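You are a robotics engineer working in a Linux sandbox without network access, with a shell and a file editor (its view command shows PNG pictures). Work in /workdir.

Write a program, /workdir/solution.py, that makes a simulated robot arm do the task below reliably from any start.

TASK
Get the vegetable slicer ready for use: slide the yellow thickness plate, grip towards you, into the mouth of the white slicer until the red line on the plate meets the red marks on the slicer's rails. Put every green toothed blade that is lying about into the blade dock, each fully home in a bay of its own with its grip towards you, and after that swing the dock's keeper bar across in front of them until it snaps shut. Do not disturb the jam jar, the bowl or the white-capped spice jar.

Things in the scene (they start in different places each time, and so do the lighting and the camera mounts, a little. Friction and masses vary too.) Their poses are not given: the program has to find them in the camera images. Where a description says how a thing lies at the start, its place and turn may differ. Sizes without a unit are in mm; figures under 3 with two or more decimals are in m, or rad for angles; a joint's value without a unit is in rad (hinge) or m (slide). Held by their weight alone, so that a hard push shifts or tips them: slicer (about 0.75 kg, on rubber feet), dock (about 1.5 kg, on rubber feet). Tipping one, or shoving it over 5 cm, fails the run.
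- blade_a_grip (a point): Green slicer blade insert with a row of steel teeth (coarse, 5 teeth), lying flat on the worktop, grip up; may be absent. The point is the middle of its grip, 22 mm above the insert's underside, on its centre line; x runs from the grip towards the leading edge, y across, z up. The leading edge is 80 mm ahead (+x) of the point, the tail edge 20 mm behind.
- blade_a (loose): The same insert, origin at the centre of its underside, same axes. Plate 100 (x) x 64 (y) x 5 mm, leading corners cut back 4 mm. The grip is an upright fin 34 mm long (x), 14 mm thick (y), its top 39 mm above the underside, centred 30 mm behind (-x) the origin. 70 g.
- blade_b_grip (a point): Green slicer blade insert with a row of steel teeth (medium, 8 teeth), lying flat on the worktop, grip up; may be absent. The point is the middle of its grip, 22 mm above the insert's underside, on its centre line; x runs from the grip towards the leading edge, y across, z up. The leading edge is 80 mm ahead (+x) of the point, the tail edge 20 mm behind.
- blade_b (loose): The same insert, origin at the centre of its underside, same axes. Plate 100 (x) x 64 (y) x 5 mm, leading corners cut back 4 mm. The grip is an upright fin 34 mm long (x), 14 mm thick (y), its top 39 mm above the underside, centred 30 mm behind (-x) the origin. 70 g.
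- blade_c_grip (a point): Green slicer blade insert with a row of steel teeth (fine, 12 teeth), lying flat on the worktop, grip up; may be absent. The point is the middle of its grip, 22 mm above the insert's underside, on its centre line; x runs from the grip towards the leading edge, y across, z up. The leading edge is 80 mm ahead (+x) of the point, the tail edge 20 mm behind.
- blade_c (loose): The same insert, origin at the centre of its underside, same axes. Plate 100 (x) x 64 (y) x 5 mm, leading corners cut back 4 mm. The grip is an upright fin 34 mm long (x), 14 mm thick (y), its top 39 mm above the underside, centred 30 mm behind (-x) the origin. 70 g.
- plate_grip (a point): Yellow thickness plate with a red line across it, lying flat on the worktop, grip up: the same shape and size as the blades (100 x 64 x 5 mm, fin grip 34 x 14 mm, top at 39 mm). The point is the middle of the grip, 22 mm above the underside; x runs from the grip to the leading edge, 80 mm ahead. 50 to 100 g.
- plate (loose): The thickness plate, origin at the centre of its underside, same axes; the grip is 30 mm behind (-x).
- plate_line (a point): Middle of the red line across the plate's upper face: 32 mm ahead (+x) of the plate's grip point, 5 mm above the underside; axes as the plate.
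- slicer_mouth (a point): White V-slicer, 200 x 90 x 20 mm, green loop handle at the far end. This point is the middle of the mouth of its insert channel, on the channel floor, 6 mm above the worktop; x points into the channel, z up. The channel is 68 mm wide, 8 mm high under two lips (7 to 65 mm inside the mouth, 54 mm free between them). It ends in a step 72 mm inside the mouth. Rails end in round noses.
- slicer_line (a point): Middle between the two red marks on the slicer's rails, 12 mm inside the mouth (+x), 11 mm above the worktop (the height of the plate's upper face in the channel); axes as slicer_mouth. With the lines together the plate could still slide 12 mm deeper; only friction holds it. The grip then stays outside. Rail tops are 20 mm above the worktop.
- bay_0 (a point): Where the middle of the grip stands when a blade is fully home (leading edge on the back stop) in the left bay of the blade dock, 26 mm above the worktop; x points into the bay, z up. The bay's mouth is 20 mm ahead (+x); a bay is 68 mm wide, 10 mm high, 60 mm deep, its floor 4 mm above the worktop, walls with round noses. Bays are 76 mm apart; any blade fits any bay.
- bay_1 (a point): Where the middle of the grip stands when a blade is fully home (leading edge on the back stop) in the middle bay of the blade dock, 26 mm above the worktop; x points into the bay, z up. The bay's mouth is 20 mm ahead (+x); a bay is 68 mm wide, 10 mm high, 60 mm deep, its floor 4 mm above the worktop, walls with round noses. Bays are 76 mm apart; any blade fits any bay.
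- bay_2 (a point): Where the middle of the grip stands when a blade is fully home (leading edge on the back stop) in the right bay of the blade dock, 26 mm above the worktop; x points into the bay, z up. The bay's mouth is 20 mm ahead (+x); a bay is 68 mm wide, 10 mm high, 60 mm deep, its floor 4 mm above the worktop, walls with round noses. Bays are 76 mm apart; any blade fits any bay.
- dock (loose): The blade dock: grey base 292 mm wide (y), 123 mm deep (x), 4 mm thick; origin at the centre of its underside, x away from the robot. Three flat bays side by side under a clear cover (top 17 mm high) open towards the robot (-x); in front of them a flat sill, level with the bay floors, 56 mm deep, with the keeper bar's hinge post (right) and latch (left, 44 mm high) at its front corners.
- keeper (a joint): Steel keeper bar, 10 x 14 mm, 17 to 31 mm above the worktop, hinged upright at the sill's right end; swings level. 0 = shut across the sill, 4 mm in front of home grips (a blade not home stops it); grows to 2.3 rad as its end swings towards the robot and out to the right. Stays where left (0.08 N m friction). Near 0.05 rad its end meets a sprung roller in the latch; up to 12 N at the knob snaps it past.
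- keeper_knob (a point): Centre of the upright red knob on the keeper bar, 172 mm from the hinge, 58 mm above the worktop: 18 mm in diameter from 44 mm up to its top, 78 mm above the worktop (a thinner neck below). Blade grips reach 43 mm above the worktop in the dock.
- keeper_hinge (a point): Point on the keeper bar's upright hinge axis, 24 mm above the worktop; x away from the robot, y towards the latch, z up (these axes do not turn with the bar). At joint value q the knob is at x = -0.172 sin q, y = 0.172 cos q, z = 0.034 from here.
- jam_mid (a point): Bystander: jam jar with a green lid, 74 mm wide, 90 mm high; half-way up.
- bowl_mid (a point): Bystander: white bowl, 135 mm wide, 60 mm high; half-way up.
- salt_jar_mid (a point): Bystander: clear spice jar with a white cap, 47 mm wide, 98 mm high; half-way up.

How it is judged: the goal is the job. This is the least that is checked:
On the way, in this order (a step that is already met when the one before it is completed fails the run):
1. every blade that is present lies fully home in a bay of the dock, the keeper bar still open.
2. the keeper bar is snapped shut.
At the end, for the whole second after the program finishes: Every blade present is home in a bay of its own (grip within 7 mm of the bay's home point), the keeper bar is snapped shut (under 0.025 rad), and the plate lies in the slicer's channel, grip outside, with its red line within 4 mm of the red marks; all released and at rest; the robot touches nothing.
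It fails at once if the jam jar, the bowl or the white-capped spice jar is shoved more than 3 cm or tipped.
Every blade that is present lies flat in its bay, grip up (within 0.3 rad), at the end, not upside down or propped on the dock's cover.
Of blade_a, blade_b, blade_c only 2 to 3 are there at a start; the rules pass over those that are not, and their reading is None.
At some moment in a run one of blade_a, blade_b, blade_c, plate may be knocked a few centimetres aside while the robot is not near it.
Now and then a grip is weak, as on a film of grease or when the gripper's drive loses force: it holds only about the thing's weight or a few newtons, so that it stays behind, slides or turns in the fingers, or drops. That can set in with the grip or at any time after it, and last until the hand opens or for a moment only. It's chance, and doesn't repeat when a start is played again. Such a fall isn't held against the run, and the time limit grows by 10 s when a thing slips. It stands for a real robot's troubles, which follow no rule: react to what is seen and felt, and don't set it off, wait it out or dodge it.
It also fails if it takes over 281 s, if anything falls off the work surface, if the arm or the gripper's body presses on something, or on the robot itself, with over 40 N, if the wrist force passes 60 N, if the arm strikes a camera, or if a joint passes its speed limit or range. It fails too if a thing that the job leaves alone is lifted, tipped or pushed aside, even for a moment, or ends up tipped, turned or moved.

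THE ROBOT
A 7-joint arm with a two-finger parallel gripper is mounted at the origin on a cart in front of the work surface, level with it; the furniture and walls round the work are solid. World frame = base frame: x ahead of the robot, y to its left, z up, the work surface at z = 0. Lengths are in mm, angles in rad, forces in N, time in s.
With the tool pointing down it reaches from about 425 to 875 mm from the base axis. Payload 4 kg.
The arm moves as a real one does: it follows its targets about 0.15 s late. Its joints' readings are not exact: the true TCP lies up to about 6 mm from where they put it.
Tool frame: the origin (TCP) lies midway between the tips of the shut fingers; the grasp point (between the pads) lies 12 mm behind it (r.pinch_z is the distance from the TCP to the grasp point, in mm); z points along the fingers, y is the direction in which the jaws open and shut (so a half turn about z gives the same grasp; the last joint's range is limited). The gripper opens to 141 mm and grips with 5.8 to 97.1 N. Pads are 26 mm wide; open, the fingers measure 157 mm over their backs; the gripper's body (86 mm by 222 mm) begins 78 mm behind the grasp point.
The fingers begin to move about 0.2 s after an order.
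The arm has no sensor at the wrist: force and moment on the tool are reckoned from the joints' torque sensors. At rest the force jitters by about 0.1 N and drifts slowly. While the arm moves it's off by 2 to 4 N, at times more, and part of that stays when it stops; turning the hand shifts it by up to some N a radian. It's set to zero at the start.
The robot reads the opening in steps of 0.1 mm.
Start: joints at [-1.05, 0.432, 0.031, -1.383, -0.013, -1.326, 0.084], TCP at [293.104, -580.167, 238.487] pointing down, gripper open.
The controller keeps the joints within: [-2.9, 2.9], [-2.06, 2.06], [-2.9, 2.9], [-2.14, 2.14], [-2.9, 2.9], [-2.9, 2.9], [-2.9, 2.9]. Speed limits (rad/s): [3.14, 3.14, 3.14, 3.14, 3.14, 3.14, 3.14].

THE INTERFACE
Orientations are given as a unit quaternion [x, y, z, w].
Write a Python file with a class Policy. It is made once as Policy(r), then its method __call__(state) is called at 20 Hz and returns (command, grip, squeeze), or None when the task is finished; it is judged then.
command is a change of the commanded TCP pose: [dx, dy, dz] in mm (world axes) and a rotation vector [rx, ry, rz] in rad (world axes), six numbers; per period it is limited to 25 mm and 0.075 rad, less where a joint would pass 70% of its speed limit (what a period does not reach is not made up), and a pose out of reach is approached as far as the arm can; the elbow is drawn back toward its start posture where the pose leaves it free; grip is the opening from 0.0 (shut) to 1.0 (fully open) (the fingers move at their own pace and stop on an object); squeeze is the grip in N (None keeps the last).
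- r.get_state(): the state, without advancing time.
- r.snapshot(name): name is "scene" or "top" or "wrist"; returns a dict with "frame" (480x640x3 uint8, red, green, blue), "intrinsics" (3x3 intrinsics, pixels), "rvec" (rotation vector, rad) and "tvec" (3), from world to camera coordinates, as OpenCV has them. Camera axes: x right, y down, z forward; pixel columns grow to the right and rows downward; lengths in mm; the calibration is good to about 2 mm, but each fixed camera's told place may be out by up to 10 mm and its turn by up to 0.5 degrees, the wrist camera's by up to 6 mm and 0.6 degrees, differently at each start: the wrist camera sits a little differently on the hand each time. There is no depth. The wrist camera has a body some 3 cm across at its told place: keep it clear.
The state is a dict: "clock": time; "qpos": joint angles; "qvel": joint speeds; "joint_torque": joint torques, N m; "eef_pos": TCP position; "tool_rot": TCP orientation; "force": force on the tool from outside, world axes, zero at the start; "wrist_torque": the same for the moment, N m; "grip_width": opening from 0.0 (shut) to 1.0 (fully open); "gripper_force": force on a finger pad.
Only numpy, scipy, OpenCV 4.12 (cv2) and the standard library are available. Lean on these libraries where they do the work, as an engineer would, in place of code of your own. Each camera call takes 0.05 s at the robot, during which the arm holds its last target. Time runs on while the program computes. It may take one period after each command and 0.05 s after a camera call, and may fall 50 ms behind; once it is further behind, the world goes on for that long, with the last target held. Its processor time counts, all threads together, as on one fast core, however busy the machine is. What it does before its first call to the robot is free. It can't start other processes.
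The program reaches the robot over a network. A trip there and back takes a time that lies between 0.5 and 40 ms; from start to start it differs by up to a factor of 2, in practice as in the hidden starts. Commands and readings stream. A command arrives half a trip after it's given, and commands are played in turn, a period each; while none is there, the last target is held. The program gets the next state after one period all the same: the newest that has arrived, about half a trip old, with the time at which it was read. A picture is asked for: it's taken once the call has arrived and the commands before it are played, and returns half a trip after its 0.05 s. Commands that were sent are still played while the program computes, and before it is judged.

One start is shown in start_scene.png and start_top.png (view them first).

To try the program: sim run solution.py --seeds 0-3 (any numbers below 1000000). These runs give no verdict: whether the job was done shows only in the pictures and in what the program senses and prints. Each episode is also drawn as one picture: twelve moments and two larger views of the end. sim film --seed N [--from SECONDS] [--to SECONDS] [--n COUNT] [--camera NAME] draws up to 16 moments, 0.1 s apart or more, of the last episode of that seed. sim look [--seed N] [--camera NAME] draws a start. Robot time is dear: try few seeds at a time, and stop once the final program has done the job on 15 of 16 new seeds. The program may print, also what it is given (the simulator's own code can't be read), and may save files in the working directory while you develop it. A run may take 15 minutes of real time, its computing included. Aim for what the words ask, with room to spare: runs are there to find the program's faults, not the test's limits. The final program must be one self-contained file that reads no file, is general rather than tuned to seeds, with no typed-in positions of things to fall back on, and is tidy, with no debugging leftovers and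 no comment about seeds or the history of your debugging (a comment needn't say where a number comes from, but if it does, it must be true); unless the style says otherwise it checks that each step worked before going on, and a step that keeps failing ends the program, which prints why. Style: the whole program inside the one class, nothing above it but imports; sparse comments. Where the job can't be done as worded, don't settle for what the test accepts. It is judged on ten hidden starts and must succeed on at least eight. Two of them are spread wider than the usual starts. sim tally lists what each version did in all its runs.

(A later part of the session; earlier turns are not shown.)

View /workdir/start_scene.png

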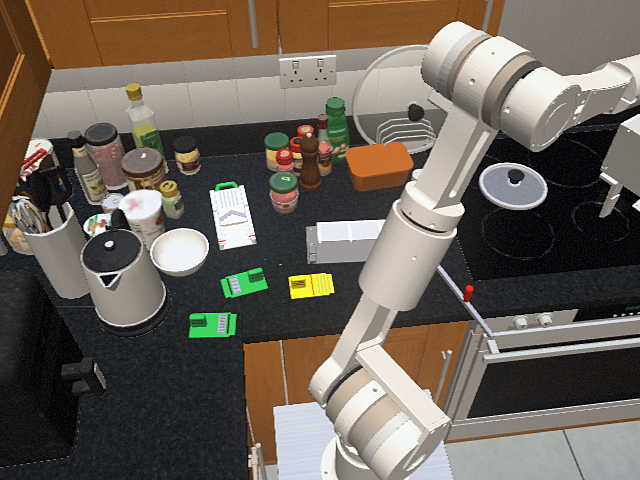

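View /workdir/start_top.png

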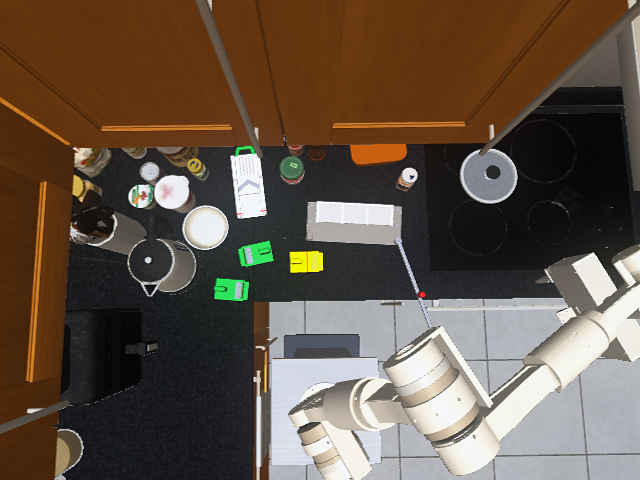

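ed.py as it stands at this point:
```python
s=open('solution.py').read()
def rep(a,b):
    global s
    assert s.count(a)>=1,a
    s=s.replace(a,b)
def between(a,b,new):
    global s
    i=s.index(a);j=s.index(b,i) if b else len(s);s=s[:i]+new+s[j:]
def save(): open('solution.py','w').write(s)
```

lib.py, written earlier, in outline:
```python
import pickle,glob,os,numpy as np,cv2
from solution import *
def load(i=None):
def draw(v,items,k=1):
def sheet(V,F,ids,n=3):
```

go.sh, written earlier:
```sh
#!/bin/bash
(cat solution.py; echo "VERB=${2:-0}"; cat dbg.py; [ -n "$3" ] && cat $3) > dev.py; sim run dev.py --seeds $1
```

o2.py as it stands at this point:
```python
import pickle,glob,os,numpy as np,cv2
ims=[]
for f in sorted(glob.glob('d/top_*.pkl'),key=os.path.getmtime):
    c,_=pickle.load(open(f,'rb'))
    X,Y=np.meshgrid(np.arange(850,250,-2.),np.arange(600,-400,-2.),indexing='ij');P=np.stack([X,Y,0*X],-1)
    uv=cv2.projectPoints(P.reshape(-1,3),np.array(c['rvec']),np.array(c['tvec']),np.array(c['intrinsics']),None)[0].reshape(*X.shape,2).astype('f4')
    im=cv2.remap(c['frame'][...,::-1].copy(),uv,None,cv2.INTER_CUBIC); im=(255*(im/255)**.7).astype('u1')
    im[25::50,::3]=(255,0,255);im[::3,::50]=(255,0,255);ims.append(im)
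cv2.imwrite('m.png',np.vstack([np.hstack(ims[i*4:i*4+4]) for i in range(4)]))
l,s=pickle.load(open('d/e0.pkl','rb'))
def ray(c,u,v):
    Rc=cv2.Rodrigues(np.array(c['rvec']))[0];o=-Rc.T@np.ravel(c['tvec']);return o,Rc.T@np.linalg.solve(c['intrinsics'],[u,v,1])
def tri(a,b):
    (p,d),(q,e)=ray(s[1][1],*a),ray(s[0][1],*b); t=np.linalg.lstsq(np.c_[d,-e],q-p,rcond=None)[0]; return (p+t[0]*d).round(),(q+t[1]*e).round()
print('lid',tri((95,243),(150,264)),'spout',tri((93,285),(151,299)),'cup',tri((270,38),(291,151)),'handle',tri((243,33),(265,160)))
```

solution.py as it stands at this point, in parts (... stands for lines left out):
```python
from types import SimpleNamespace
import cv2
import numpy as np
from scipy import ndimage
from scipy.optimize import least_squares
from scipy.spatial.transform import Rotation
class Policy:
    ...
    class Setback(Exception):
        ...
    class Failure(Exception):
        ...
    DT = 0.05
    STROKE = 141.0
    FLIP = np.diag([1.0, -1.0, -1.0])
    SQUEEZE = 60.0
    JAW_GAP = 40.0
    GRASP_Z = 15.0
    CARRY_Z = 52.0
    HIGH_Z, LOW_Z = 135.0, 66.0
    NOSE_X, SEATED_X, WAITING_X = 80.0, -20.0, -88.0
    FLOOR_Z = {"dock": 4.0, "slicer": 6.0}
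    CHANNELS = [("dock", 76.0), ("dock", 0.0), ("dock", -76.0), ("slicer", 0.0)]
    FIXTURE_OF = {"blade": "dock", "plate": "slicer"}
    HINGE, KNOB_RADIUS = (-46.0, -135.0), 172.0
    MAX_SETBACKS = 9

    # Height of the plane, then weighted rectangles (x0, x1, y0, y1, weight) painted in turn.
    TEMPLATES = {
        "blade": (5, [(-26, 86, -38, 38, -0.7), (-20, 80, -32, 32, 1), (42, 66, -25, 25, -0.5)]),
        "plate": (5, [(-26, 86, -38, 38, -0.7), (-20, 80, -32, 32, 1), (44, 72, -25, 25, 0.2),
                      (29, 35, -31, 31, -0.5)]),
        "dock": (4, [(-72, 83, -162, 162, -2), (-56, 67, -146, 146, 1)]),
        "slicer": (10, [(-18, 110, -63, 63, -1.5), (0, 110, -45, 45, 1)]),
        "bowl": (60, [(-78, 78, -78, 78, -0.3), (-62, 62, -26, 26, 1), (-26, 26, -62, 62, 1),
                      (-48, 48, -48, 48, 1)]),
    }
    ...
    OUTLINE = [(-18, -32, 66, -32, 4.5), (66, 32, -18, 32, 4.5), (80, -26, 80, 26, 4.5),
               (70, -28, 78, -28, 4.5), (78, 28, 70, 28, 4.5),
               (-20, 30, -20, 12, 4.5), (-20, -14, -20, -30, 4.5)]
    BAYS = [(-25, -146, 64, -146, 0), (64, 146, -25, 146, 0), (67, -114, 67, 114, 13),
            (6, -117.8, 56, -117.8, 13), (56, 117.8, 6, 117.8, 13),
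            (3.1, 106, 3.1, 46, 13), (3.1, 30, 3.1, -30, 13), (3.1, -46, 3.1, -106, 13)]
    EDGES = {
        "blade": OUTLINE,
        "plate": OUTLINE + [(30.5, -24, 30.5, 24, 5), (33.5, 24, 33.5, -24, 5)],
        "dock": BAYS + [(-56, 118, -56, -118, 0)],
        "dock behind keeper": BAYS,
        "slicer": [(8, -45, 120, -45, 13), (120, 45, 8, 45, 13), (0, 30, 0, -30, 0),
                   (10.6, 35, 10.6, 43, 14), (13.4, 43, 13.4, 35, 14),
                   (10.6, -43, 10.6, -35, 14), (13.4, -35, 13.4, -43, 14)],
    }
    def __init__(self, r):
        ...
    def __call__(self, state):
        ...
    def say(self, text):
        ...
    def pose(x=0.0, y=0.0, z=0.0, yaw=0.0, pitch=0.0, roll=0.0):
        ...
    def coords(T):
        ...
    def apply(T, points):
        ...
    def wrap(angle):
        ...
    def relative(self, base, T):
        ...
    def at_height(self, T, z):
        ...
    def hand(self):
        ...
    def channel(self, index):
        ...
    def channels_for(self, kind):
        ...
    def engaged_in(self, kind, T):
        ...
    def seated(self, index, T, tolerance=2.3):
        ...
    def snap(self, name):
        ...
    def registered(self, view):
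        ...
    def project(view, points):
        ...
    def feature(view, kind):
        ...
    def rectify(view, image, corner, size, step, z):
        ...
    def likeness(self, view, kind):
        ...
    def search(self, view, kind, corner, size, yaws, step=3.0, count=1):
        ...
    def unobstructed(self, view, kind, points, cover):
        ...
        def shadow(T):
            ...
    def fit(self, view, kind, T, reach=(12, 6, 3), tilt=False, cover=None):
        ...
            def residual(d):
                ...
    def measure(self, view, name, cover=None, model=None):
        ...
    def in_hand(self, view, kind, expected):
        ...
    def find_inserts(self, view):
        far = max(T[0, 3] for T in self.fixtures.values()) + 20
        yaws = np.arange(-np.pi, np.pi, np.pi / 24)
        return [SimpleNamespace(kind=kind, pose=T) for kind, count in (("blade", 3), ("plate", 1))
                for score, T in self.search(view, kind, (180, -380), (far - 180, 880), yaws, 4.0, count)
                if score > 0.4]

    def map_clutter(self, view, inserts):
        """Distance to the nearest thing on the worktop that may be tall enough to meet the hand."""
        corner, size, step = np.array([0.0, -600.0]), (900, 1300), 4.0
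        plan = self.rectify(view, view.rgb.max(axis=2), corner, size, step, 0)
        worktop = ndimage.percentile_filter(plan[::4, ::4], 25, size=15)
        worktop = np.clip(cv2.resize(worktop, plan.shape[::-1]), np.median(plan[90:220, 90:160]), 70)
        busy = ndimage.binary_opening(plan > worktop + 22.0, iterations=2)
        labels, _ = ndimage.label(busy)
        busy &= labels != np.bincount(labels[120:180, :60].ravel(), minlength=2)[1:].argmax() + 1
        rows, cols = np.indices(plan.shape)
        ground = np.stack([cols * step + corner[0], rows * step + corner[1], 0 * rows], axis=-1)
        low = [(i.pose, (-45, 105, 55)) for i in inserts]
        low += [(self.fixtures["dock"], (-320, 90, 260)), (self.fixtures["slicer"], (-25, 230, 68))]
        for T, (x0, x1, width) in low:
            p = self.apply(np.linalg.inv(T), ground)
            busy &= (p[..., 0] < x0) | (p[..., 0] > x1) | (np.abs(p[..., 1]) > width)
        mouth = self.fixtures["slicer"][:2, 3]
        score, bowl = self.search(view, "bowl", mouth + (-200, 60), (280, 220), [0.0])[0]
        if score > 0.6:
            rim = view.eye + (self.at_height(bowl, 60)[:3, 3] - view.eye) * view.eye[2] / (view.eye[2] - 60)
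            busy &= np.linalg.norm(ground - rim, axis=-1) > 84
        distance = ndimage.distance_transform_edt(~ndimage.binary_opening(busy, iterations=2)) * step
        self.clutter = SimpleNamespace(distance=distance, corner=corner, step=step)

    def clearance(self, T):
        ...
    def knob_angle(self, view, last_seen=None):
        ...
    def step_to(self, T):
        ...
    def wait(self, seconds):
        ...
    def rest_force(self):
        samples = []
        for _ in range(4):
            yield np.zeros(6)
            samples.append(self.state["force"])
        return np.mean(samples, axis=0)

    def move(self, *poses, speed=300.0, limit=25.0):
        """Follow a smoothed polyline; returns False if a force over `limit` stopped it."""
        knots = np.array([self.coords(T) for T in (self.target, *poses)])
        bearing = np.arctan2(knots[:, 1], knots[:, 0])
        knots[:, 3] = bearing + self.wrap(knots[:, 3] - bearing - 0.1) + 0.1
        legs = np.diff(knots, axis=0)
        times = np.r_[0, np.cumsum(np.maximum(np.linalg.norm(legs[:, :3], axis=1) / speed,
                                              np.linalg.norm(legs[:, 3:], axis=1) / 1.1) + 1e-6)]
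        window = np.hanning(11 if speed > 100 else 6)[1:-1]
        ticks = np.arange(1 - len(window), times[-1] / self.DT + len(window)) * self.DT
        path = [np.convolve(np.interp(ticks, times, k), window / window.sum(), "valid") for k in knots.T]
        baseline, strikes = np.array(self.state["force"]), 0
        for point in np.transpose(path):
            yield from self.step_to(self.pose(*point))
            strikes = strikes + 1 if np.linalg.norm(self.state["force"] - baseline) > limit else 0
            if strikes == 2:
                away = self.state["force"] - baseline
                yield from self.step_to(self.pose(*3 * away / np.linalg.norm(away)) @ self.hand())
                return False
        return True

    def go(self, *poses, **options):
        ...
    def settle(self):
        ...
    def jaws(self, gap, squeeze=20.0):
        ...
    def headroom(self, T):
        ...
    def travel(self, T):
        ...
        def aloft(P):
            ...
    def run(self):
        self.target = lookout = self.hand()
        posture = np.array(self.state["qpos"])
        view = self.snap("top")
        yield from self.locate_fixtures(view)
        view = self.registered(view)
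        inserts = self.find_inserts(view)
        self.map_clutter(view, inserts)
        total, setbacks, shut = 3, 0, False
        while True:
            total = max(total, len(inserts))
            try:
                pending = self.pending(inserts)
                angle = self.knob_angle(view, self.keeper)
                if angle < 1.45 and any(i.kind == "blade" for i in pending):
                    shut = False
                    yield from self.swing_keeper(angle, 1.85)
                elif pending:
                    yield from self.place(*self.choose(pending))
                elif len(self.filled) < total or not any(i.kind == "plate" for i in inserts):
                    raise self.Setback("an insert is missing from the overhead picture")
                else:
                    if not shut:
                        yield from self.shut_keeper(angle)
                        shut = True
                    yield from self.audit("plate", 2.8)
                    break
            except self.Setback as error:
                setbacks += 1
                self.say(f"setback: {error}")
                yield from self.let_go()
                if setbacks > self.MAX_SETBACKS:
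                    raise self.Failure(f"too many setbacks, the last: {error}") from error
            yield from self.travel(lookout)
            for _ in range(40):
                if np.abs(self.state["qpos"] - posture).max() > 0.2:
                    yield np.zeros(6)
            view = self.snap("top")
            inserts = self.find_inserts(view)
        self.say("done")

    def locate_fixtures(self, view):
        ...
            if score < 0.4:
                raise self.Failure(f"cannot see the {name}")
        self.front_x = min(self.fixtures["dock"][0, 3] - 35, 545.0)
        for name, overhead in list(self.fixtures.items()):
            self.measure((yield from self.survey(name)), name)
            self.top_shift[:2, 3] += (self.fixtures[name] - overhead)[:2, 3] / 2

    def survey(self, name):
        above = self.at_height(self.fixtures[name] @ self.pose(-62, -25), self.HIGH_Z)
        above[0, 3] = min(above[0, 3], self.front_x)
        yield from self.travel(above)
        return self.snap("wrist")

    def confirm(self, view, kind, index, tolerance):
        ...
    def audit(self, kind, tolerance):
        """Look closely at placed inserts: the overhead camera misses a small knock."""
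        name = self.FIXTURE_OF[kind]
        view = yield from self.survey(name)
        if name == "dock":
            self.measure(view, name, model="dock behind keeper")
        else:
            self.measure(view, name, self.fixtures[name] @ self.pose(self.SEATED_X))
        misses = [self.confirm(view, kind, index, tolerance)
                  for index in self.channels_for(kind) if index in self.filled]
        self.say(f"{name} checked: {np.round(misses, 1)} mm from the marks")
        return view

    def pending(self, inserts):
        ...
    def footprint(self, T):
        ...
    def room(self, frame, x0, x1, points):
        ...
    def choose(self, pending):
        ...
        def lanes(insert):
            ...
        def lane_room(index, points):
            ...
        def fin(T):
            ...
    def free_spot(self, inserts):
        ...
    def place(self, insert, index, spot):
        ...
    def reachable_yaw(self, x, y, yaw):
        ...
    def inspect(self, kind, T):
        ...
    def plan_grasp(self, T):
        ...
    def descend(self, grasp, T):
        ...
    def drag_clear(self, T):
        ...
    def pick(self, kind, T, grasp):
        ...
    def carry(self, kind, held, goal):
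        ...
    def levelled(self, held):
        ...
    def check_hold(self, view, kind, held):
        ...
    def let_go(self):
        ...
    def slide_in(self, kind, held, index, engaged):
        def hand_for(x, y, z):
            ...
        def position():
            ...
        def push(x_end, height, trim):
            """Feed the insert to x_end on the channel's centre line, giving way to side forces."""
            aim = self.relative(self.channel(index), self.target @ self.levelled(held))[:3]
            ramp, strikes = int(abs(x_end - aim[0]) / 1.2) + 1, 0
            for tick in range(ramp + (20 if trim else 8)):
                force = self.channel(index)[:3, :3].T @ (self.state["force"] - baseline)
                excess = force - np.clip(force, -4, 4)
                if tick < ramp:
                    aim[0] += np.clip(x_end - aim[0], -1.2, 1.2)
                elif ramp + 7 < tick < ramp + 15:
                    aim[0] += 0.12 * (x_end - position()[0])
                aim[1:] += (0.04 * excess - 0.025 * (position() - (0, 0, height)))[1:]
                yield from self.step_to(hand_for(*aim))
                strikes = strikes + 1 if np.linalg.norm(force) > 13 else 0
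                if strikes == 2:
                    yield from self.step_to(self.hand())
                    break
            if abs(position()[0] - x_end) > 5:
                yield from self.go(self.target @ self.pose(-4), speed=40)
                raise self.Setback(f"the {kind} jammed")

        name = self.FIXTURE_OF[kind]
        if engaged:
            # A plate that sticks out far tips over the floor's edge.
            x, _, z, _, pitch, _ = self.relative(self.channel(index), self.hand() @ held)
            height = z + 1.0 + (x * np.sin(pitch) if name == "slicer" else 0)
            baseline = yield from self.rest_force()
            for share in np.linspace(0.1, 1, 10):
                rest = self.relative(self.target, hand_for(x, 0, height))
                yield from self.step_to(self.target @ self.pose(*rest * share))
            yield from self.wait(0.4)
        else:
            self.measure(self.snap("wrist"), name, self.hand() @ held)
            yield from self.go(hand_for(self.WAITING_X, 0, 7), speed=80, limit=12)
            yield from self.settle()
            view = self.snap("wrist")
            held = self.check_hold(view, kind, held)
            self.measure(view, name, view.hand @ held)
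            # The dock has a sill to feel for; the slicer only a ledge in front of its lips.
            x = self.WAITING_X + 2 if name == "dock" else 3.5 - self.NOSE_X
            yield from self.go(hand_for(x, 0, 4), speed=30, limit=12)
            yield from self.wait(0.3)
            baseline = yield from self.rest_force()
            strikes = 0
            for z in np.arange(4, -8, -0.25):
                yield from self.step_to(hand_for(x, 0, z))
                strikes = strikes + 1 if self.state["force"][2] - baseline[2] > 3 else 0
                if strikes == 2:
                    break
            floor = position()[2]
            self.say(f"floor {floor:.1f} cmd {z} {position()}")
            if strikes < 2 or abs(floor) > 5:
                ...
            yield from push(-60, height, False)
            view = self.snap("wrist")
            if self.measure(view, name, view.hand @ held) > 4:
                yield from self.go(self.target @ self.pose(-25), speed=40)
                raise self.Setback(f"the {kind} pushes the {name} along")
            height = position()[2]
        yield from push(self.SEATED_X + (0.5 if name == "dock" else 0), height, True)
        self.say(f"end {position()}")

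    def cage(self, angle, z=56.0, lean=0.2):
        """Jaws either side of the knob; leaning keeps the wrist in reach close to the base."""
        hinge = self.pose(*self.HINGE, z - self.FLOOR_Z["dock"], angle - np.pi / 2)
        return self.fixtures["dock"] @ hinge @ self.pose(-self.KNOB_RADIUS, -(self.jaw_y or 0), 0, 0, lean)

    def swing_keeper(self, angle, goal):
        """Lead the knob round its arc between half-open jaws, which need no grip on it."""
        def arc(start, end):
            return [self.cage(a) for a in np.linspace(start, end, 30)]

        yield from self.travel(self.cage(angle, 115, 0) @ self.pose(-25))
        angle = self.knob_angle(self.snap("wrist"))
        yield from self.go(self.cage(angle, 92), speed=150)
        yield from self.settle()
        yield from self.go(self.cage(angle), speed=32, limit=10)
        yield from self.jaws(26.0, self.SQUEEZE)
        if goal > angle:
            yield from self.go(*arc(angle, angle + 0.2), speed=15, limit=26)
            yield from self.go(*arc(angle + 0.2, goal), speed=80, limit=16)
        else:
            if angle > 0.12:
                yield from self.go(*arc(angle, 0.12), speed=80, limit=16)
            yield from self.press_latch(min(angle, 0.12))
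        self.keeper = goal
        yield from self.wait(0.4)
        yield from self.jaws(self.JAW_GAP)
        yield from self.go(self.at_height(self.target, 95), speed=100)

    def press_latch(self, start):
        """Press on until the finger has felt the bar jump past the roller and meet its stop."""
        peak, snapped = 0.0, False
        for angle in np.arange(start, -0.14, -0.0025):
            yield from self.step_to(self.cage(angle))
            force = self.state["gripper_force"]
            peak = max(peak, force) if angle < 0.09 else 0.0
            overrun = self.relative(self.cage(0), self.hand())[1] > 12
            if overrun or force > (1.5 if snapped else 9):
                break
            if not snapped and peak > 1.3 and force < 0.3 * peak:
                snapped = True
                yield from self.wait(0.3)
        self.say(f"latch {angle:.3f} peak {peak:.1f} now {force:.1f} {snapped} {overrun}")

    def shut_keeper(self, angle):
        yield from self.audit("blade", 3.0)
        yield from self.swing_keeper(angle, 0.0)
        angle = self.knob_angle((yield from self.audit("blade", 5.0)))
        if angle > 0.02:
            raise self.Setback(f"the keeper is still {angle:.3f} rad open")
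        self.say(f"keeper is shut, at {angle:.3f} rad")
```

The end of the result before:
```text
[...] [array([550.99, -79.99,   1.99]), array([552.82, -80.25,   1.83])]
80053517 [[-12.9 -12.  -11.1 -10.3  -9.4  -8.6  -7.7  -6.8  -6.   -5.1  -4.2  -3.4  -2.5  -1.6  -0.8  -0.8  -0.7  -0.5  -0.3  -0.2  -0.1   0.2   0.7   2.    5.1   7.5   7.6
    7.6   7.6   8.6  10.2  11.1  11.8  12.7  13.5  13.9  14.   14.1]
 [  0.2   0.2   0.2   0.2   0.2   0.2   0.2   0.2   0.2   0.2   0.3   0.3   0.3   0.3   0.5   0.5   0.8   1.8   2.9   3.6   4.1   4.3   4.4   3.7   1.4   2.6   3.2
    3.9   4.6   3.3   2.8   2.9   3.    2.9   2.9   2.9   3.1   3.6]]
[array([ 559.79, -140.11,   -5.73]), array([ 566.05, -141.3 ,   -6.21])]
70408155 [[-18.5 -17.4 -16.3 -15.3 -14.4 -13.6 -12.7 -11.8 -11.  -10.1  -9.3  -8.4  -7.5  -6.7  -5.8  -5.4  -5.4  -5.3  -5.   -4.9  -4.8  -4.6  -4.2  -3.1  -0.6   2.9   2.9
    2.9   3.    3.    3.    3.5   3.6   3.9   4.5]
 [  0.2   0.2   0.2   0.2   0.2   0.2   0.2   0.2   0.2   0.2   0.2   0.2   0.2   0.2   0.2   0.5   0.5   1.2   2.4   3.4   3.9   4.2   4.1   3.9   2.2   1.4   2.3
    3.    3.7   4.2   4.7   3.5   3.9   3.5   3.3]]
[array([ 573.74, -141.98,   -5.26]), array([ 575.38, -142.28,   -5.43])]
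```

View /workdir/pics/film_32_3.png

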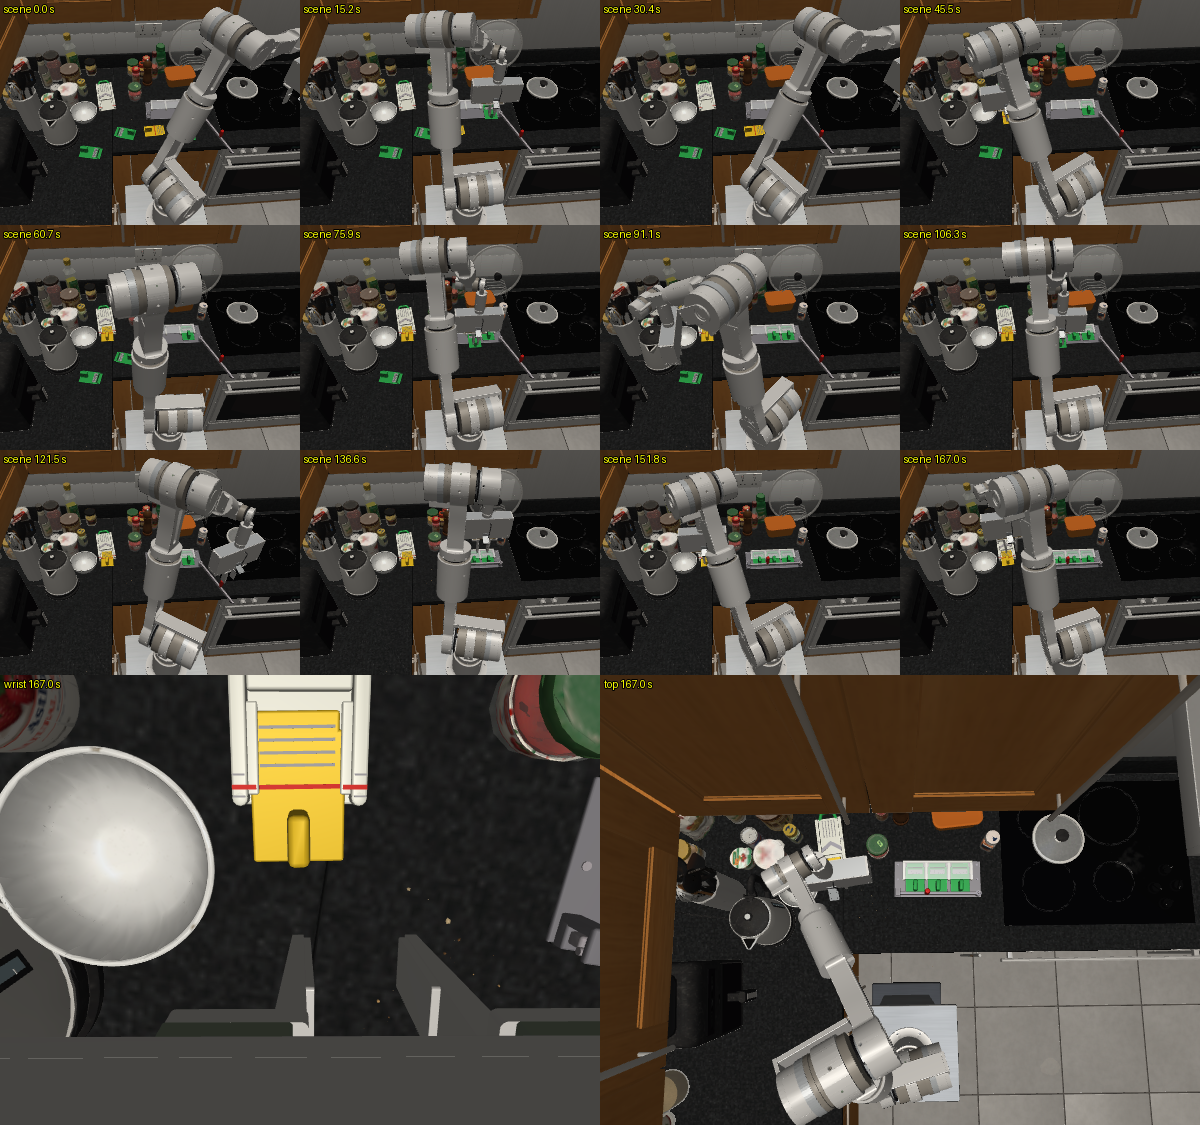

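```bash
cd /workdir; python3 - <<'E'
from ed import *
between("    def press_latch","    def shut_keeper",'''    def press_latch(self, start):
        """Press on until the bar is felt to jump past the roller, bearing down to steady the dock."""
        peak, sink, progress = 0.0, 0.0, []
        for angle in np.arange(start, -0.14, -0.0025):
            yield from self.step_to(self.cage(angle, self.KNOB_Z - sink))
            force = self.state["gripper_force"]
            peak = max(peak, force) if angle < 0.09 else 0.0
            progress = progress[-4:] + [self.relative(self.cage(0), self.hand())[1]]
            if peak > 1.3:
                sink = min(sink + 0.15, 3.0)
                if force < 0.35 * peak or progress[-1] - progress[0] > 3.3:
                    break
            if force > 9 or progress[-1] > 12:
                break

''')
rep("def cage(self, angle, z=56.0, lean=0.2):","def cage(self, angle, z=KNOB_Z, lean=0.2):")
rep("HINGE, KNOB_RADIUS = (-46.0, -135.0), 172.0","HINGE, KNOB_RADIUS, KNOB_Z = (-46.0, -135.0), 172.0, 58.0")
rep("if angle > 0.02:","if angle > 0.025:")
rep("""            self.say(f"floor {floor:.1f} cmd {z} {position()}")\n""","")
rep("""        self.say(f"end {position()}")\n""","")
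between("        far = max(T[0, 3]","    def map_clutter",'''        yaws = np.arange(-np.pi, np.pi, np.pi / 24)
        inserts = []
        for kind, count in (("blade", 3), ("plate", 1)):
            far = max(self.fixtures[self.FIXTURE_OF[kind]][0, 3] + 10, 560)
            matches = self.search(view, kind, (180, -380), (far - 180, 880), yaws, 4.0, count)
            inserts += [SimpleNamespace(kind=kind, pose=T) for score, T in matches if score > 0.48]
        return inserts

''')
save()
E
python3 - <<'E'
from lib import *
for rid in (69328162,77169632,80053517,70408155):
    V,L,F=load(rid)
    for v in V[1:]:
        if v.hand is None:
            p.fixtures={n:[f[3] for f in F if f[1].startswith(n) and V[f[0]].t<v.t][-1] for n in('dock','slicer')}
            y=np.arange(-np.pi,np.pi,np.pi/24)
            print(rid,[[round(float(s),2) for s,_ in p.search(v,k,(180,-380),(p.fixtures[n][0,3]-170,880),y,4.,c)] for k,n,c in(('blade','dock',4),('plate','slicer',2))])
for f in sorted(glob.glob('d/top_*.pkl')):
    c=pickle.load(open(f,'rb'))[0];R=cv2.Rodrigues(np.asarray(c["rvec"],float))[0];v=SimpleNamespace(rgb=c['frame'],P=c['intrinsics']@np.c_[R,np.ravel(c['tvec'])])
    m=v.rgb.max(2);print('kettle',np.median(p.rectify(v,m,(410,412),(50,25),4,0)),'worktop',np.percentile(p.rectify(v,m,(230,240),(200,140),4,0),[20,60]),np.percentile(p.rectify(v,m,(360,40),(300,140),4,0),[20,60]))
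E
```

```text
69328162 [[0.84, 0.58, 0.2, 0.19], [0.83, 0.01]]
69328162 [[0.59, 0.59, 0.2, 0.07], [0.82, 0.0]]
69328162 [[0.59, 0.59, 0.2, 0.07], [0.83, 0.01]]
69328162 [[0.59, 0.59, 0.2, 0.07], [0.75, 0.0]]
77169632 [[0.84, 0.58, 0.23, 0.17], [0.87, 0.07]]
77169632 [[0.85, 0.6, 0.23, 0.2], [0.8, 0.07]]
77169632 [[0.61, 0.58, 0.22, 0.09], [0.8, 0.07]]
77169632 [[0.61, 0.58, 0.22, 0.09], [0.8, 0.08]]
77169632 [[0.58, 0.58, 0.22, 0.09], [0.8, 0.07]]
80053517 [[0.84, 0.81, 0.59, 0.22], [0.85, 0.03]]
80053517 [[0.84, 0.82, 0.59, 0.22], [0.77, 0.03]]
80053517 [[0.84, 0.59, 0.6, 0.19], [0.77, 0.03]]
80053517 [[0.61, 0.6, 0.59, 0.1], [0.77, 0.03]]
80053517 [[0.59, 0.59, 0.58, 0.08], [0.77, 0.03]]
80053517 [[0.59, 0.59, 0.58, 0.08], [0.78, 0.03]]
70408155 [[0.88, 0.85, 0.59, 0.21], [0.87, 0.03]]
70408155 [[0.88, 0.59, 0.59, 0.19], [0.87, 0.03]]
70408155 [[0.88, 0.59, 0.59, 0.19], [0.79, 0.03]]
70408155 [[0.61, 0.59, 0.59, 0.08], [0.79, 0.03]]
kettle 94.0 worktop [25. 31.] [25. 29.]
kettle 98.0 worktop [33. 37.] [36. 42.]
kettle 84.0 worktop [24. 29.] [24. 28.]
kettle 76.0 worktop [26. 30.] [26. 30.]
kettle 79.0 worktop [26. 29.] [26. 31.]
kettle 97.5 worktop [27. 32.] [27. 32.]
kettle 94.0 worktop [26. 32.] [26. 29.]
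kettle 86.0 worktop [29. 34.] [29. 34.]
kettle 124.0 worktop [30. 36.] [30. 34.]
kettle 84.0 worktop [32. 38.] [32. 36.]
kettle 90.0 worktop [34. 43.] [46. 50.]
kettle 101.0 worktop [32. 38.] [33. 37.]
kettle 77.0 worktop [32. 39.] [33. 37.]
kettle 107.0 worktop [37. 43.] [42. 47.]
kettle 126.5 worktop [32. 38.] [32. 36.]
kettle 135.0 worktop [37. 44.] [43. 51.]
```

```bash
cd /workdir; sed -i 's/if score > 0.48\]/if score > 0.42]/' solution.py; cat > inj.py <<'E'
_B2=Policy
class Policy(_B2):
    nch=0; ncar=0; dropat=None; reopened=False
    def choose(s,pending):
        s.nch+=1
        if s.nch==1:
            pending.sort(key=lambda i:i.pose[1,3]); sp=s.free_spot(pending[1:]); print('TEST park at',s.coords(sp)); return pending[0],None,sp
        return super().choose(pending)
    def carry(s,*a):
        s.ncar+=1
        if s.ncar==4: s.dropat=s.state['clock']+2.3; print('TEST drop')
        return (yield from super().carry(*a))
    def __call__(s,st):
        o=super().__call__(st)
        if o and s.dropat and s.dropat<st['clock']<s.dropat+.5: return o[0],.3,o[2]
        return o
    def audit(s,kind,tol):
        if kind=='plate' and not s.reopened:
            s.reopened=True; s.filled.discard(1); raise s.Setback('TEST reopen')
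        return (yield from super().audit(kind,tol))
E
./go.sh 5,9 0 inj.py
```

```text
seed 5: ran (281.46 s, 3.67 s of it while the program computed)
  peaks (forces smoothed over 0.04 s; joint_speed as a share of its limit): {'wrist_N': 16.63, 'joint_speed': 0.65}
  printed:
    TEST park at [533.85  67.46   0.    -0.07   0.     0.  ]
    [ 46.2 s] blade is in, -0.6 mm from its mark
    [ 72.0 s] plate is in, -0.6 mm from its mark
    TEST drop
    [ 89.5 s] setback: the blade slipped
    [117.9 s] blade is in, -0.6 mm from its mark
    [146.6 s] blade is in, -0.6 mm from its mark
    [153.8 s] dock checked: [-0.2 -0.5 -0.4] mm from the marks
    [169.2 s] dock checked: [-0.2 -0.4 -0.4] mm from the marks
    [169.2 s] keeper is shut, at 0.002 rad
    [169.2 s] setback: TEST reopen
    [182.6 s] setback: the hand bumped into something
    id 68586892
seed 9: ran (250.96 s, 3.34 s of it while the program computed)
  peaks (forces smoothed over 0.04 s; joint_speed as a share of its limit): {'wrist_N': 13.86, 'joint_speed': 0.6}
  printed:
    TEST park at [538.28  77.1    0.     0.01   0.     0.  ]
    [ 47.1 s] blade is in, -0.6 mm from its mark
    [ 74.0 s] blade is in, -0.6 mm from its mark
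    TEST drop
    [ 90.2 s] setback: the plate slipped
    [119.8 s] plate is in, -0.2 mm from its mark
    [128.1 s] dock checked: [-0.4 -0.3] mm from the marks
    [143.6 s] dock checked: [-0.4 -0.1] mm from the marks
    [143.6 s] keeper is shut, at 0.018 rad
    [143.6 s] setback: TEST reopen
    [165.8 s] setback: cannot see the keeper's knob
    [171.6 s] setback: cannot see the keeper's knob
    [191.6 s] setback: cannot see the keeper's knob
    [211.6 s] setback: cannot see the keeper's knob
    [231.5 s] setback: cannot see the keeper's knob
    [237.4 s] setback: cannot see the keeper's knob
    [243.2 s] setback: cannot see the keeper's knob
    [249.0 s] setback: cannot see the keeper's knob
    [249.5 s] giving up: too many setbacks, the last: cannot see the keeper's knob
    id 71120030
seed 5 drawn, picture: /workdir/pics/film_34_5.png
seed 9 drawn, picture: /workdir/pics/film_34_9.png
2 run
```

```bash
cd /workdir; python3 -c "
from lib import *
multi([(71120030,[(143,172)],1),(68586892,[(169,215)],1)],4)
for rid,a,b in((68586892,178,183),):
  V,L,F=load(rid);dock=[f[3] for f in F if f[1].startswith('dock') and V[f[0]].t<a][-1]
  for st,T,g in L[::4]:
      p.state=st
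      if a<st['clock']<b: print(round(st['clock'],1),p.relative(dock,T)[:3],p.relative(dock,p.hand())[:3],st['force'],round(st['gripper_force'],1))
"
```

View /workdir/m.png

```text
71120030 42 dock behind keeper [ 579.55 -122.83    4.42    0.39    0.      0.  ] 1.0 
71120030 42 blade [ 559.19 -122.33    0.75    0.86    0.      0.  ] 1.0 
71120030 42 blade [ 559.93 -199.91    1.27    0.49    0.      0.  ] 0.95 
68586892 51 dock behind keeper [ 558.63 -145.09    0.21   -4.09    0.      0.  ] 1.0 
68586892 51 blade [543.93 -67.74  -2.97  -4.1    0.     0.  ] 0.89 
68586892 51 blade [ 538.24 -143.6    -3.34   -3.83    0.      0.  ] 1.0 
68586892 51 blade [ 532.75 -221.07   -3.37   -3.85    0.      0.  ] 0.95 
178.1 [-51.63  36.91  54.  ] [-52.34  35.82  54.4 ] [ 1.12 -2.91  2.25] 0.0
178.3 [-52.11  36.89  54.  ] [-52.34  35.87  54.36] [ 1.23 -2.87  2.34] 0.0
178.5 [-55.    36.76  54.  ] [-52.98  35.81  54.07] [ 0.9  -1.62  2.98] 0.0
178.7 [-58.    36.58  54.  ] [-55.37  35.92  52.95] [ 2.85 -1.37  2.33] 0.8
178.9 [-60.99  36.35  54.  ] [-56.79  35.82  53.12] [ 6.79 -2.68 -2.5 ] 2.8
179.1 [-63.98  36.06  54.  ] [-59.2   35.64  53.11] [ 8.83 -1.85 -2.94] 2.8
179.3 [-66.96  35.72  54.  ] [-61.61  35.47  53.09] [ 8.88 -2.42 -2.15] 2.8
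179.5 [-69.93  35.33  54.  ] [-64.44  35.33  53.08] [ 7.75 -2.61 -2.68] 2.7
179.7 [-72.9   34.88  54.  ] [-67.37  35.18  53.08] [ 7.66 -1.09 -2.86] 2.7
179.9 [-75.86  34.39  54.  ] [-70.3   35.03  53.08] [ 7.1  -1.46 -1.99] 2.7
180.1 [-78.81  33.84  54.  ] [-73.28  34.77  53.07] [ 6.8  -0.83 -2.67] 2.7
180.3 [-81.75  33.24  54.  ] [-76.25  34.37  53.06] [ 6.41 -1.69 -2.56] 2.7
180.5 [-84.66  32.6   54.  ] [-79.2   33.88  53.05] [ 7.58 -2.91 -3.17] 2.7
180.7 [-85.67  32.36  54.  ] [-82.    33.39  53.05] [ 7.44 -3.61 -2.31] 2.6
180.9 [-95.31  29.69  54.  ] [-83.09  33.23  53.05] [ 8.12 -3.91 -3.08] 2.8
181.1 [-110.4    24.41   54.  ] [-93.12  30.56  53.04] [ 7.87 -0.13 -1.49] 2.7
181.3 [-124.93   17.73   54.  ] [-107.8    25.57   53.05] [ 6.94 -0.31 -1.23] 2.6
181.5 [-138.77    9.74   54.  ] [-122.33   19.16   53.05] [ 7.61 -1.05 -1.81] 2.6
181.7 [-151.82    0.5    54.  ] [-136.24   11.44   53.04] [ 6.2  -0.29 -3.16] 2.6
181.9 [-163.95   -9.92   54.  ] [-149.35    2.48   53.02] [ 7.97  0.53 -1.48] 2.6
182.1 [-175.06  -21.42   54.  ] [-161.23   -7.14   52.98] [ 5.28  1.4  -3.03] 2.6
182.3 [-185.05  -33.9    54.  ] [-171.81  -17.32   52.92] [ 5.89  2.6  -3.41] 2.8
182.5 [-193.84  -47.26   54.  ] [-182.37  -25.36   52.76] [ 4.62 12.26  0.03] 6.4
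182.7 [-186.24  -23.62   53.07] [-193.19  -29.12   52.57] [ 0.27  2.46 -1.25] 1.6
182.9 [-186.24  -23.62   53.07] [-189.15  -24.68   52.64] [ 0.08 -4.05  1.41] 0.0
```

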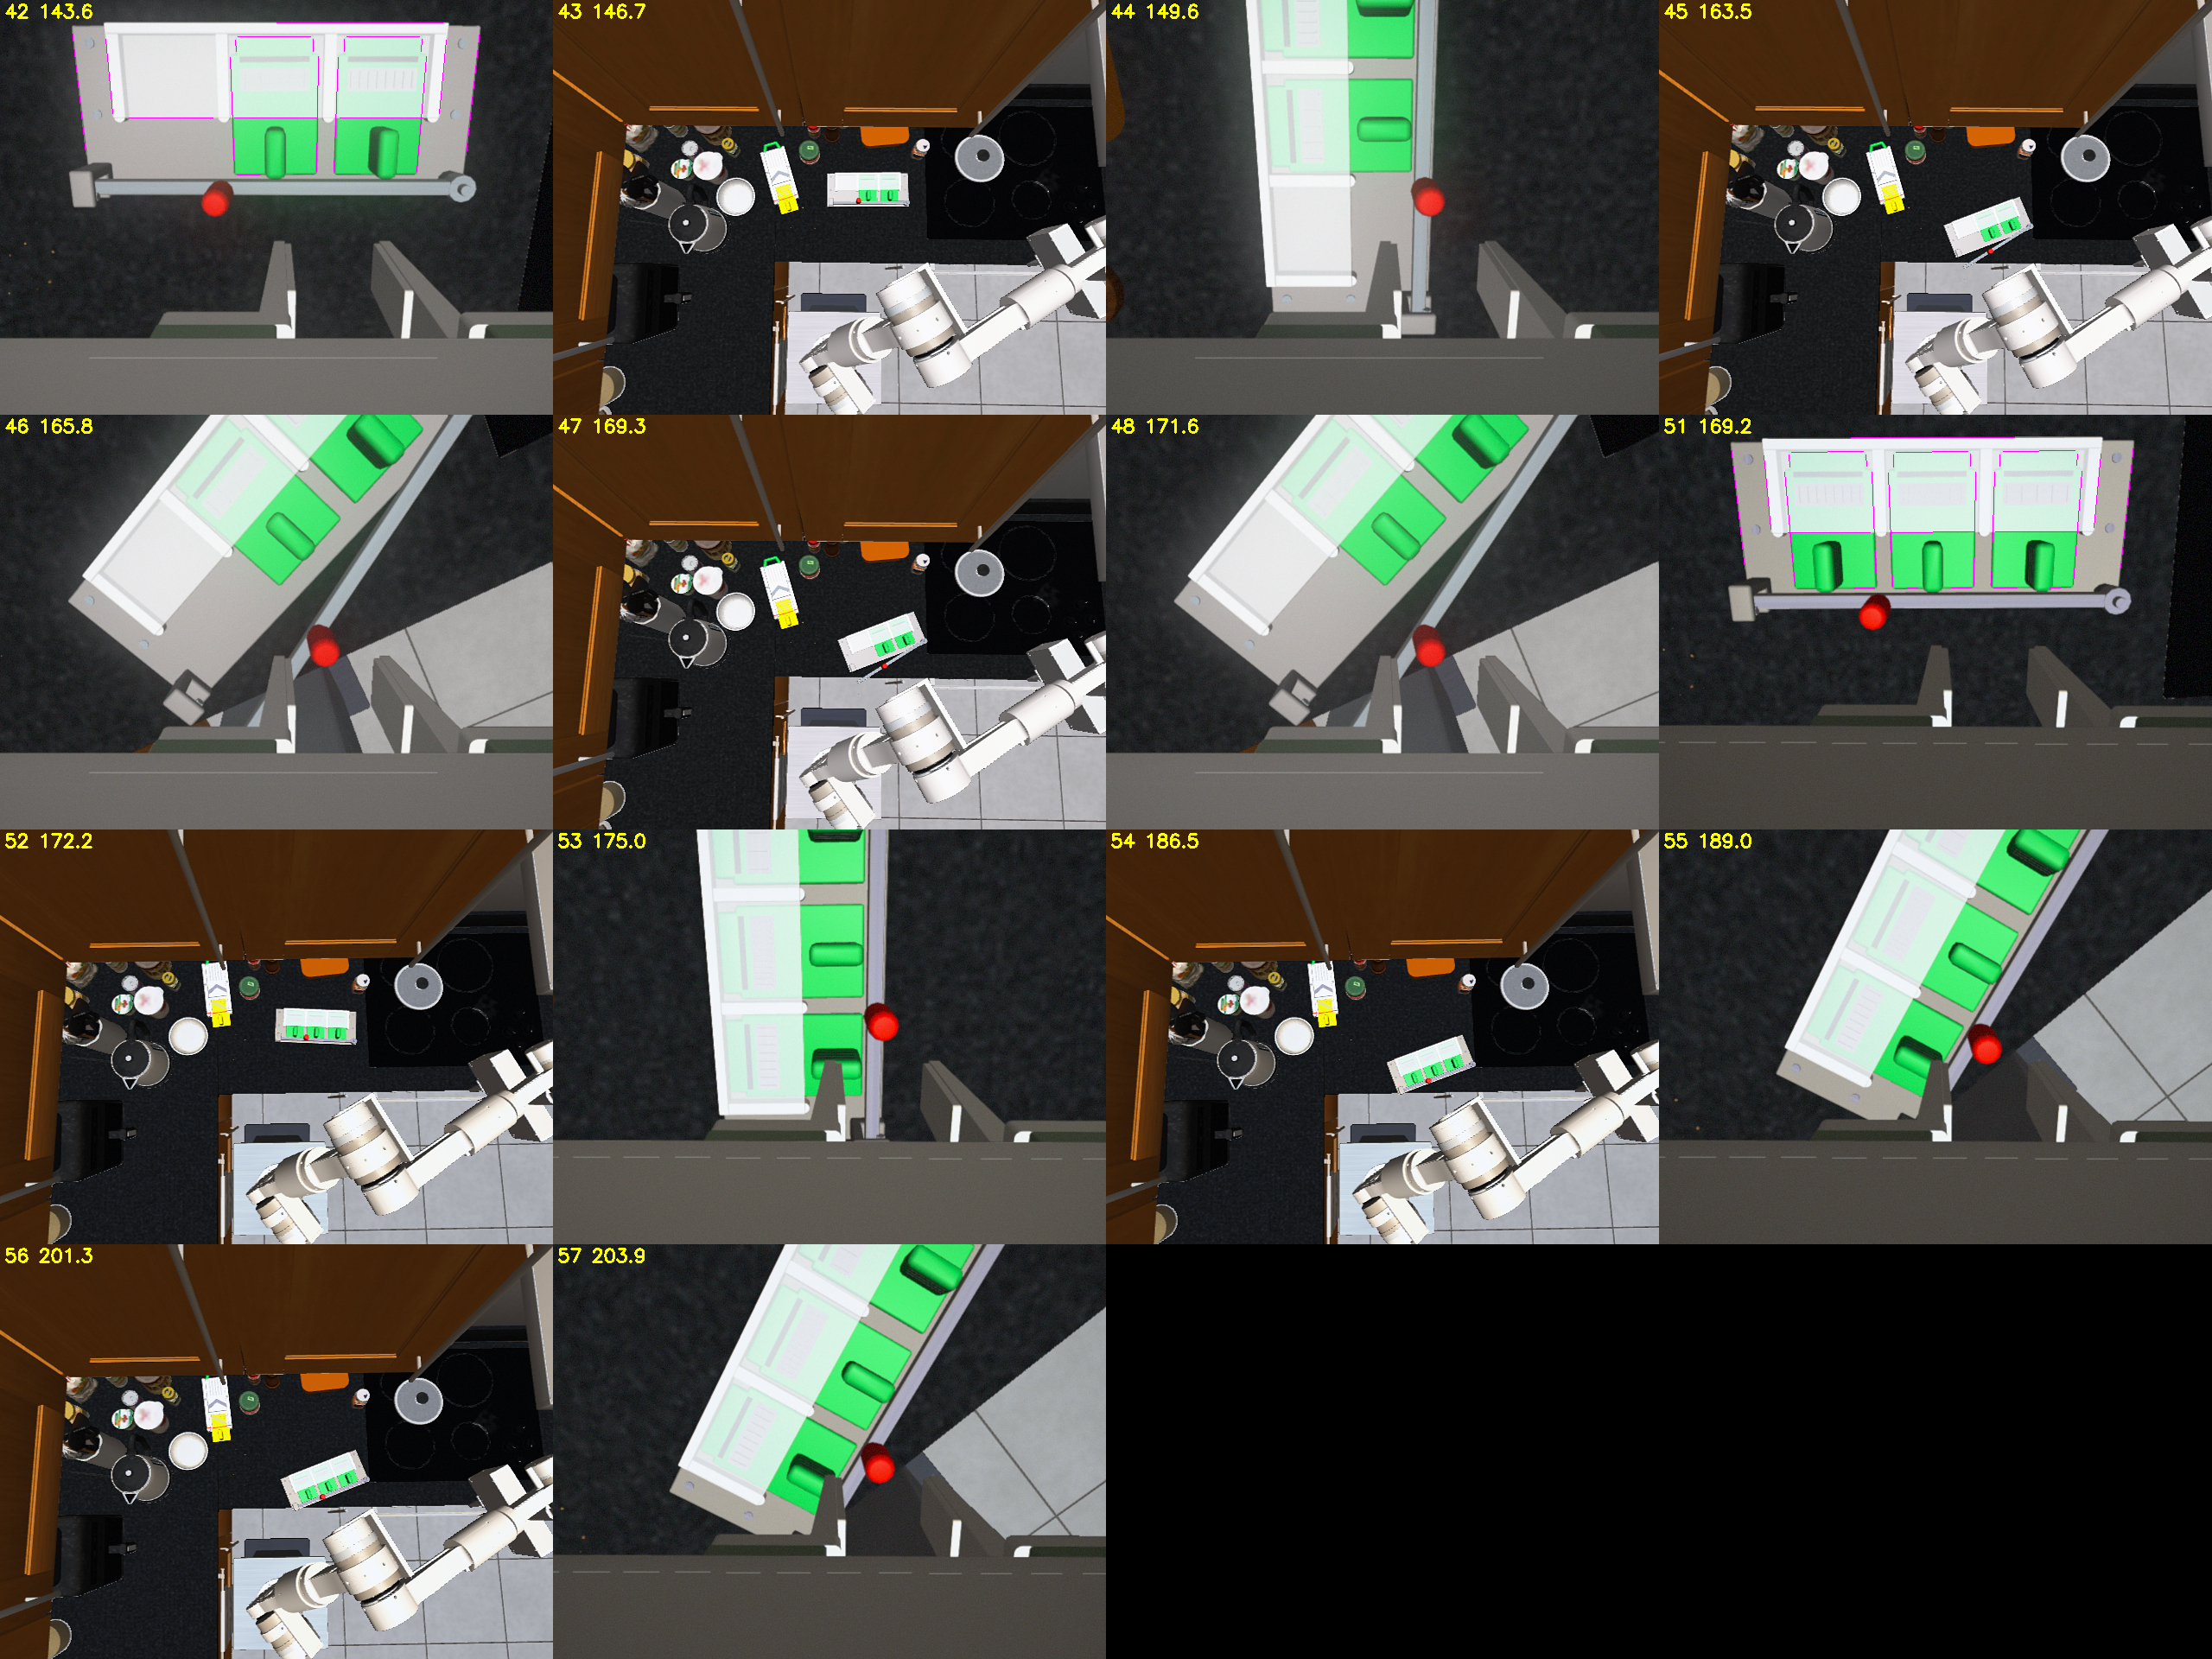

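```bash
cd /workdir; python3 - <<'E'
from ed import *
between("    def swing_keeper","    def press_latch",'''    def swing_keeper(self, angle, goal):
        """Lead the knob round its arc between half-open jaws, which need no grip on it."""
        yield from self.travel(self.cage(angle, 115, 0) @ self.pose(-25))
        angle = self.knob_angle(self.snap("wrist"))
        if goal > angle and angle < self.LATCHED:
            raise self.Failure("a blade is not home, and pulling the keeper open would drag the dock")
        yield from self.go(self.cage(angle, 92), speed=150)
        yield from self.settle()
        yield from self.go(self.cage(angle), speed=32, limit=10)
        yield from self.jaws(26.0, self.SQUEEZE)
        end = max(goal, min(angle, 0.12))
        arc = [self.cage(a) for a in np.linspace(angle, end, 30)]
        if not (yield from self.move(*arc, speed=80, limit=16, pad_limit=2.0)):
            raise self.Setback("something stands in the keeper's way")
        if goal < end:
            yield from self.press_latch(end)
        self.keeper = goal
        yield from self.wait(0.6)
        yield from self.jaws(self.JAW_GAP)
        yield from self.go(self.at_height(self.target, 95), speed=100)

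''')
between("    def shut_keeper",None,'''    def shut_keeper(self, angle):
        angle = self.knob_angle((yield from self.audit("blade", 3.0)), angle)
        if angle > self.LATCHED:
            yield from self.swing_keeper(angle, 0.0)
            angle = self.knob_angle((yield from self.audit("blade", 6.0)))
        if angle > self.LATCHED:
            raise self.Setback(f"the keeper is still {angle:.3f} rad open")
        self.say(f"keeper is shut, at {angle:.3f} rad")
''')
rep("    MAX_SETBACKS","    LATCHED = 0.024\n    MAX_SETBACKS")
rep("def move(self, *poses, speed=300.0, limit=25.0):","def move(self, *poses, speed=300.0, limit=25.0, pad_limit=np.inf):")
rep("returns False if a force over `limit` stopped it.","returns False if a force over a limit stopped it.")
rep("""            strikes = strikes + 1 if np.linalg.norm(self.state["force"] - baseline) > limit else 0
            if strikes == 2:
                away = self.state["force"] - baseline
""","""            away = self.state["force"] - baseline
            blocked = np.linalg.norm(away) > limit or self.state["gripper_force"] > pad_limit
            strikes = strikes + 1 if blocked else 0
            if strikes == 2:
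""")
rep("""                pending = self.pending(inserts)
""","""                pending = [i for i in self.pending(inserts) if i.kind == "plate" or not shut]
""")
rep("""                    shut = False
                    yield from self.swing""","""                    yield from self.swing""")
rep("elif len(self.filled) < total or not any(i.kind == \"plate\" for i in inserts):","elif (len(self.filled) < total and not shut) or all(i.kind != \"plate\" for i in inserts):")
rep("""    def survey(self, name):
        above = self.at_height(self.fixtures[name] @ self.pose(-62, -25), self.HIGH_Z)""","""    def survey(self, name, x=-62, y=-25):
        above = self.at_height(self.fixtures[name] @ self.pose(x, y), self.HIGH_Z)""")
rep("""        view = yield from self.survey(name)
        if name == "dock":
            self.measure(view, name, model="dock behind keeper")
        else:
""","""        if name == "dock":
            view = yield from self.survey(name, -105, -10)
            self.measure(view, name, model="dock behind keeper")
        else:
            view = yield from self.survey(name)
""")
save()
E
python3 -c "
from lib import *
for rid in (68586892,71120030,70408155,80053517,77169632,79867991):
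  V,L,F=load(rid);g=np.array([(st['clock'],st['gripper_force'],gap) for st,T,gap in L]);i=np.flatnonzero(g[:,2]==26)[0]
  print(rid,g[i:i+95,1].max(),[(p.coords(f[3])*D)[[0,1,3]] for f in F if f[1].startswith('dock b')][:2])
"
cat > inj.py <<'E'
_B2=Policy
class Policy(_B2):
    once=False
    def shut_keeper(s,angle):
        if not s.once:
            s.once=True; yield from s.swing_keeper(angle,0.3); s.filled.discard(1); raise s.Setback('TEST reopen')
        yield from super().shut_keeper(angle)
E
./go.sh 9 0 inj.py
```

```text
68586892 0.30851275183522375 [array([ 558.61, -145.06,   -4.09]), array([ 558.63, -145.09,   -4.09])]
71120030 0.3075769109545945 [array([ 579.67, -122.8 ,    0.4 ]), array([ 579.55, -122.83,    0.39])]
70408155 0.301612364128232 [array([ 573.74, -141.98,   -5.26]), array([ 575.38, -142.28,   -5.43])]
80053517 0.6947053991121921 [array([ 559.79, -140.11,   -5.73]), array([ 566.05, -141.3 ,   -6.21])]
77169632 0.3155771380261285 [array([550.92, -79.99,   2.  ]), array([550.99, -79.99,   1.99])]
79867991 0.3054282919038087 [array([ 563.5 , -108.07,   -1.27]), array([ 564.54, -108.27,   -1.37])]
seed 9: ran (143.06 s, 2.01 s of it while the program computed)
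  peaks (forces smoothed over 0.04 s; joint_speed as a share of its limit): {'wrist_N': 16.97, 'joint_speed': 0.6}
  printed:
    [ 26.4 s] blade is in, -0.6 mm from its mark
    [ 52.6 s] blade is in, -0.6 mm from its mark
    [ 80.7 s] plate is in, -0.4 mm from its mark
    [ 97.1 s] setback: TEST reopen
    [123.9 s] dock checked: [-0.1  0.1] mm from the marks
    [139.8 s] dock checked: [-0.1  0.2] mm from the marks
    [139.8 s] keeper is shut, at 0.009 rad
    [141.6 s] slicer checked: [-0.2] mm from the marks
    [141.6 s] done
    id 71120030
seed 9 drawn, picture: /workdir/pics/film_35_9.png
1 run
```

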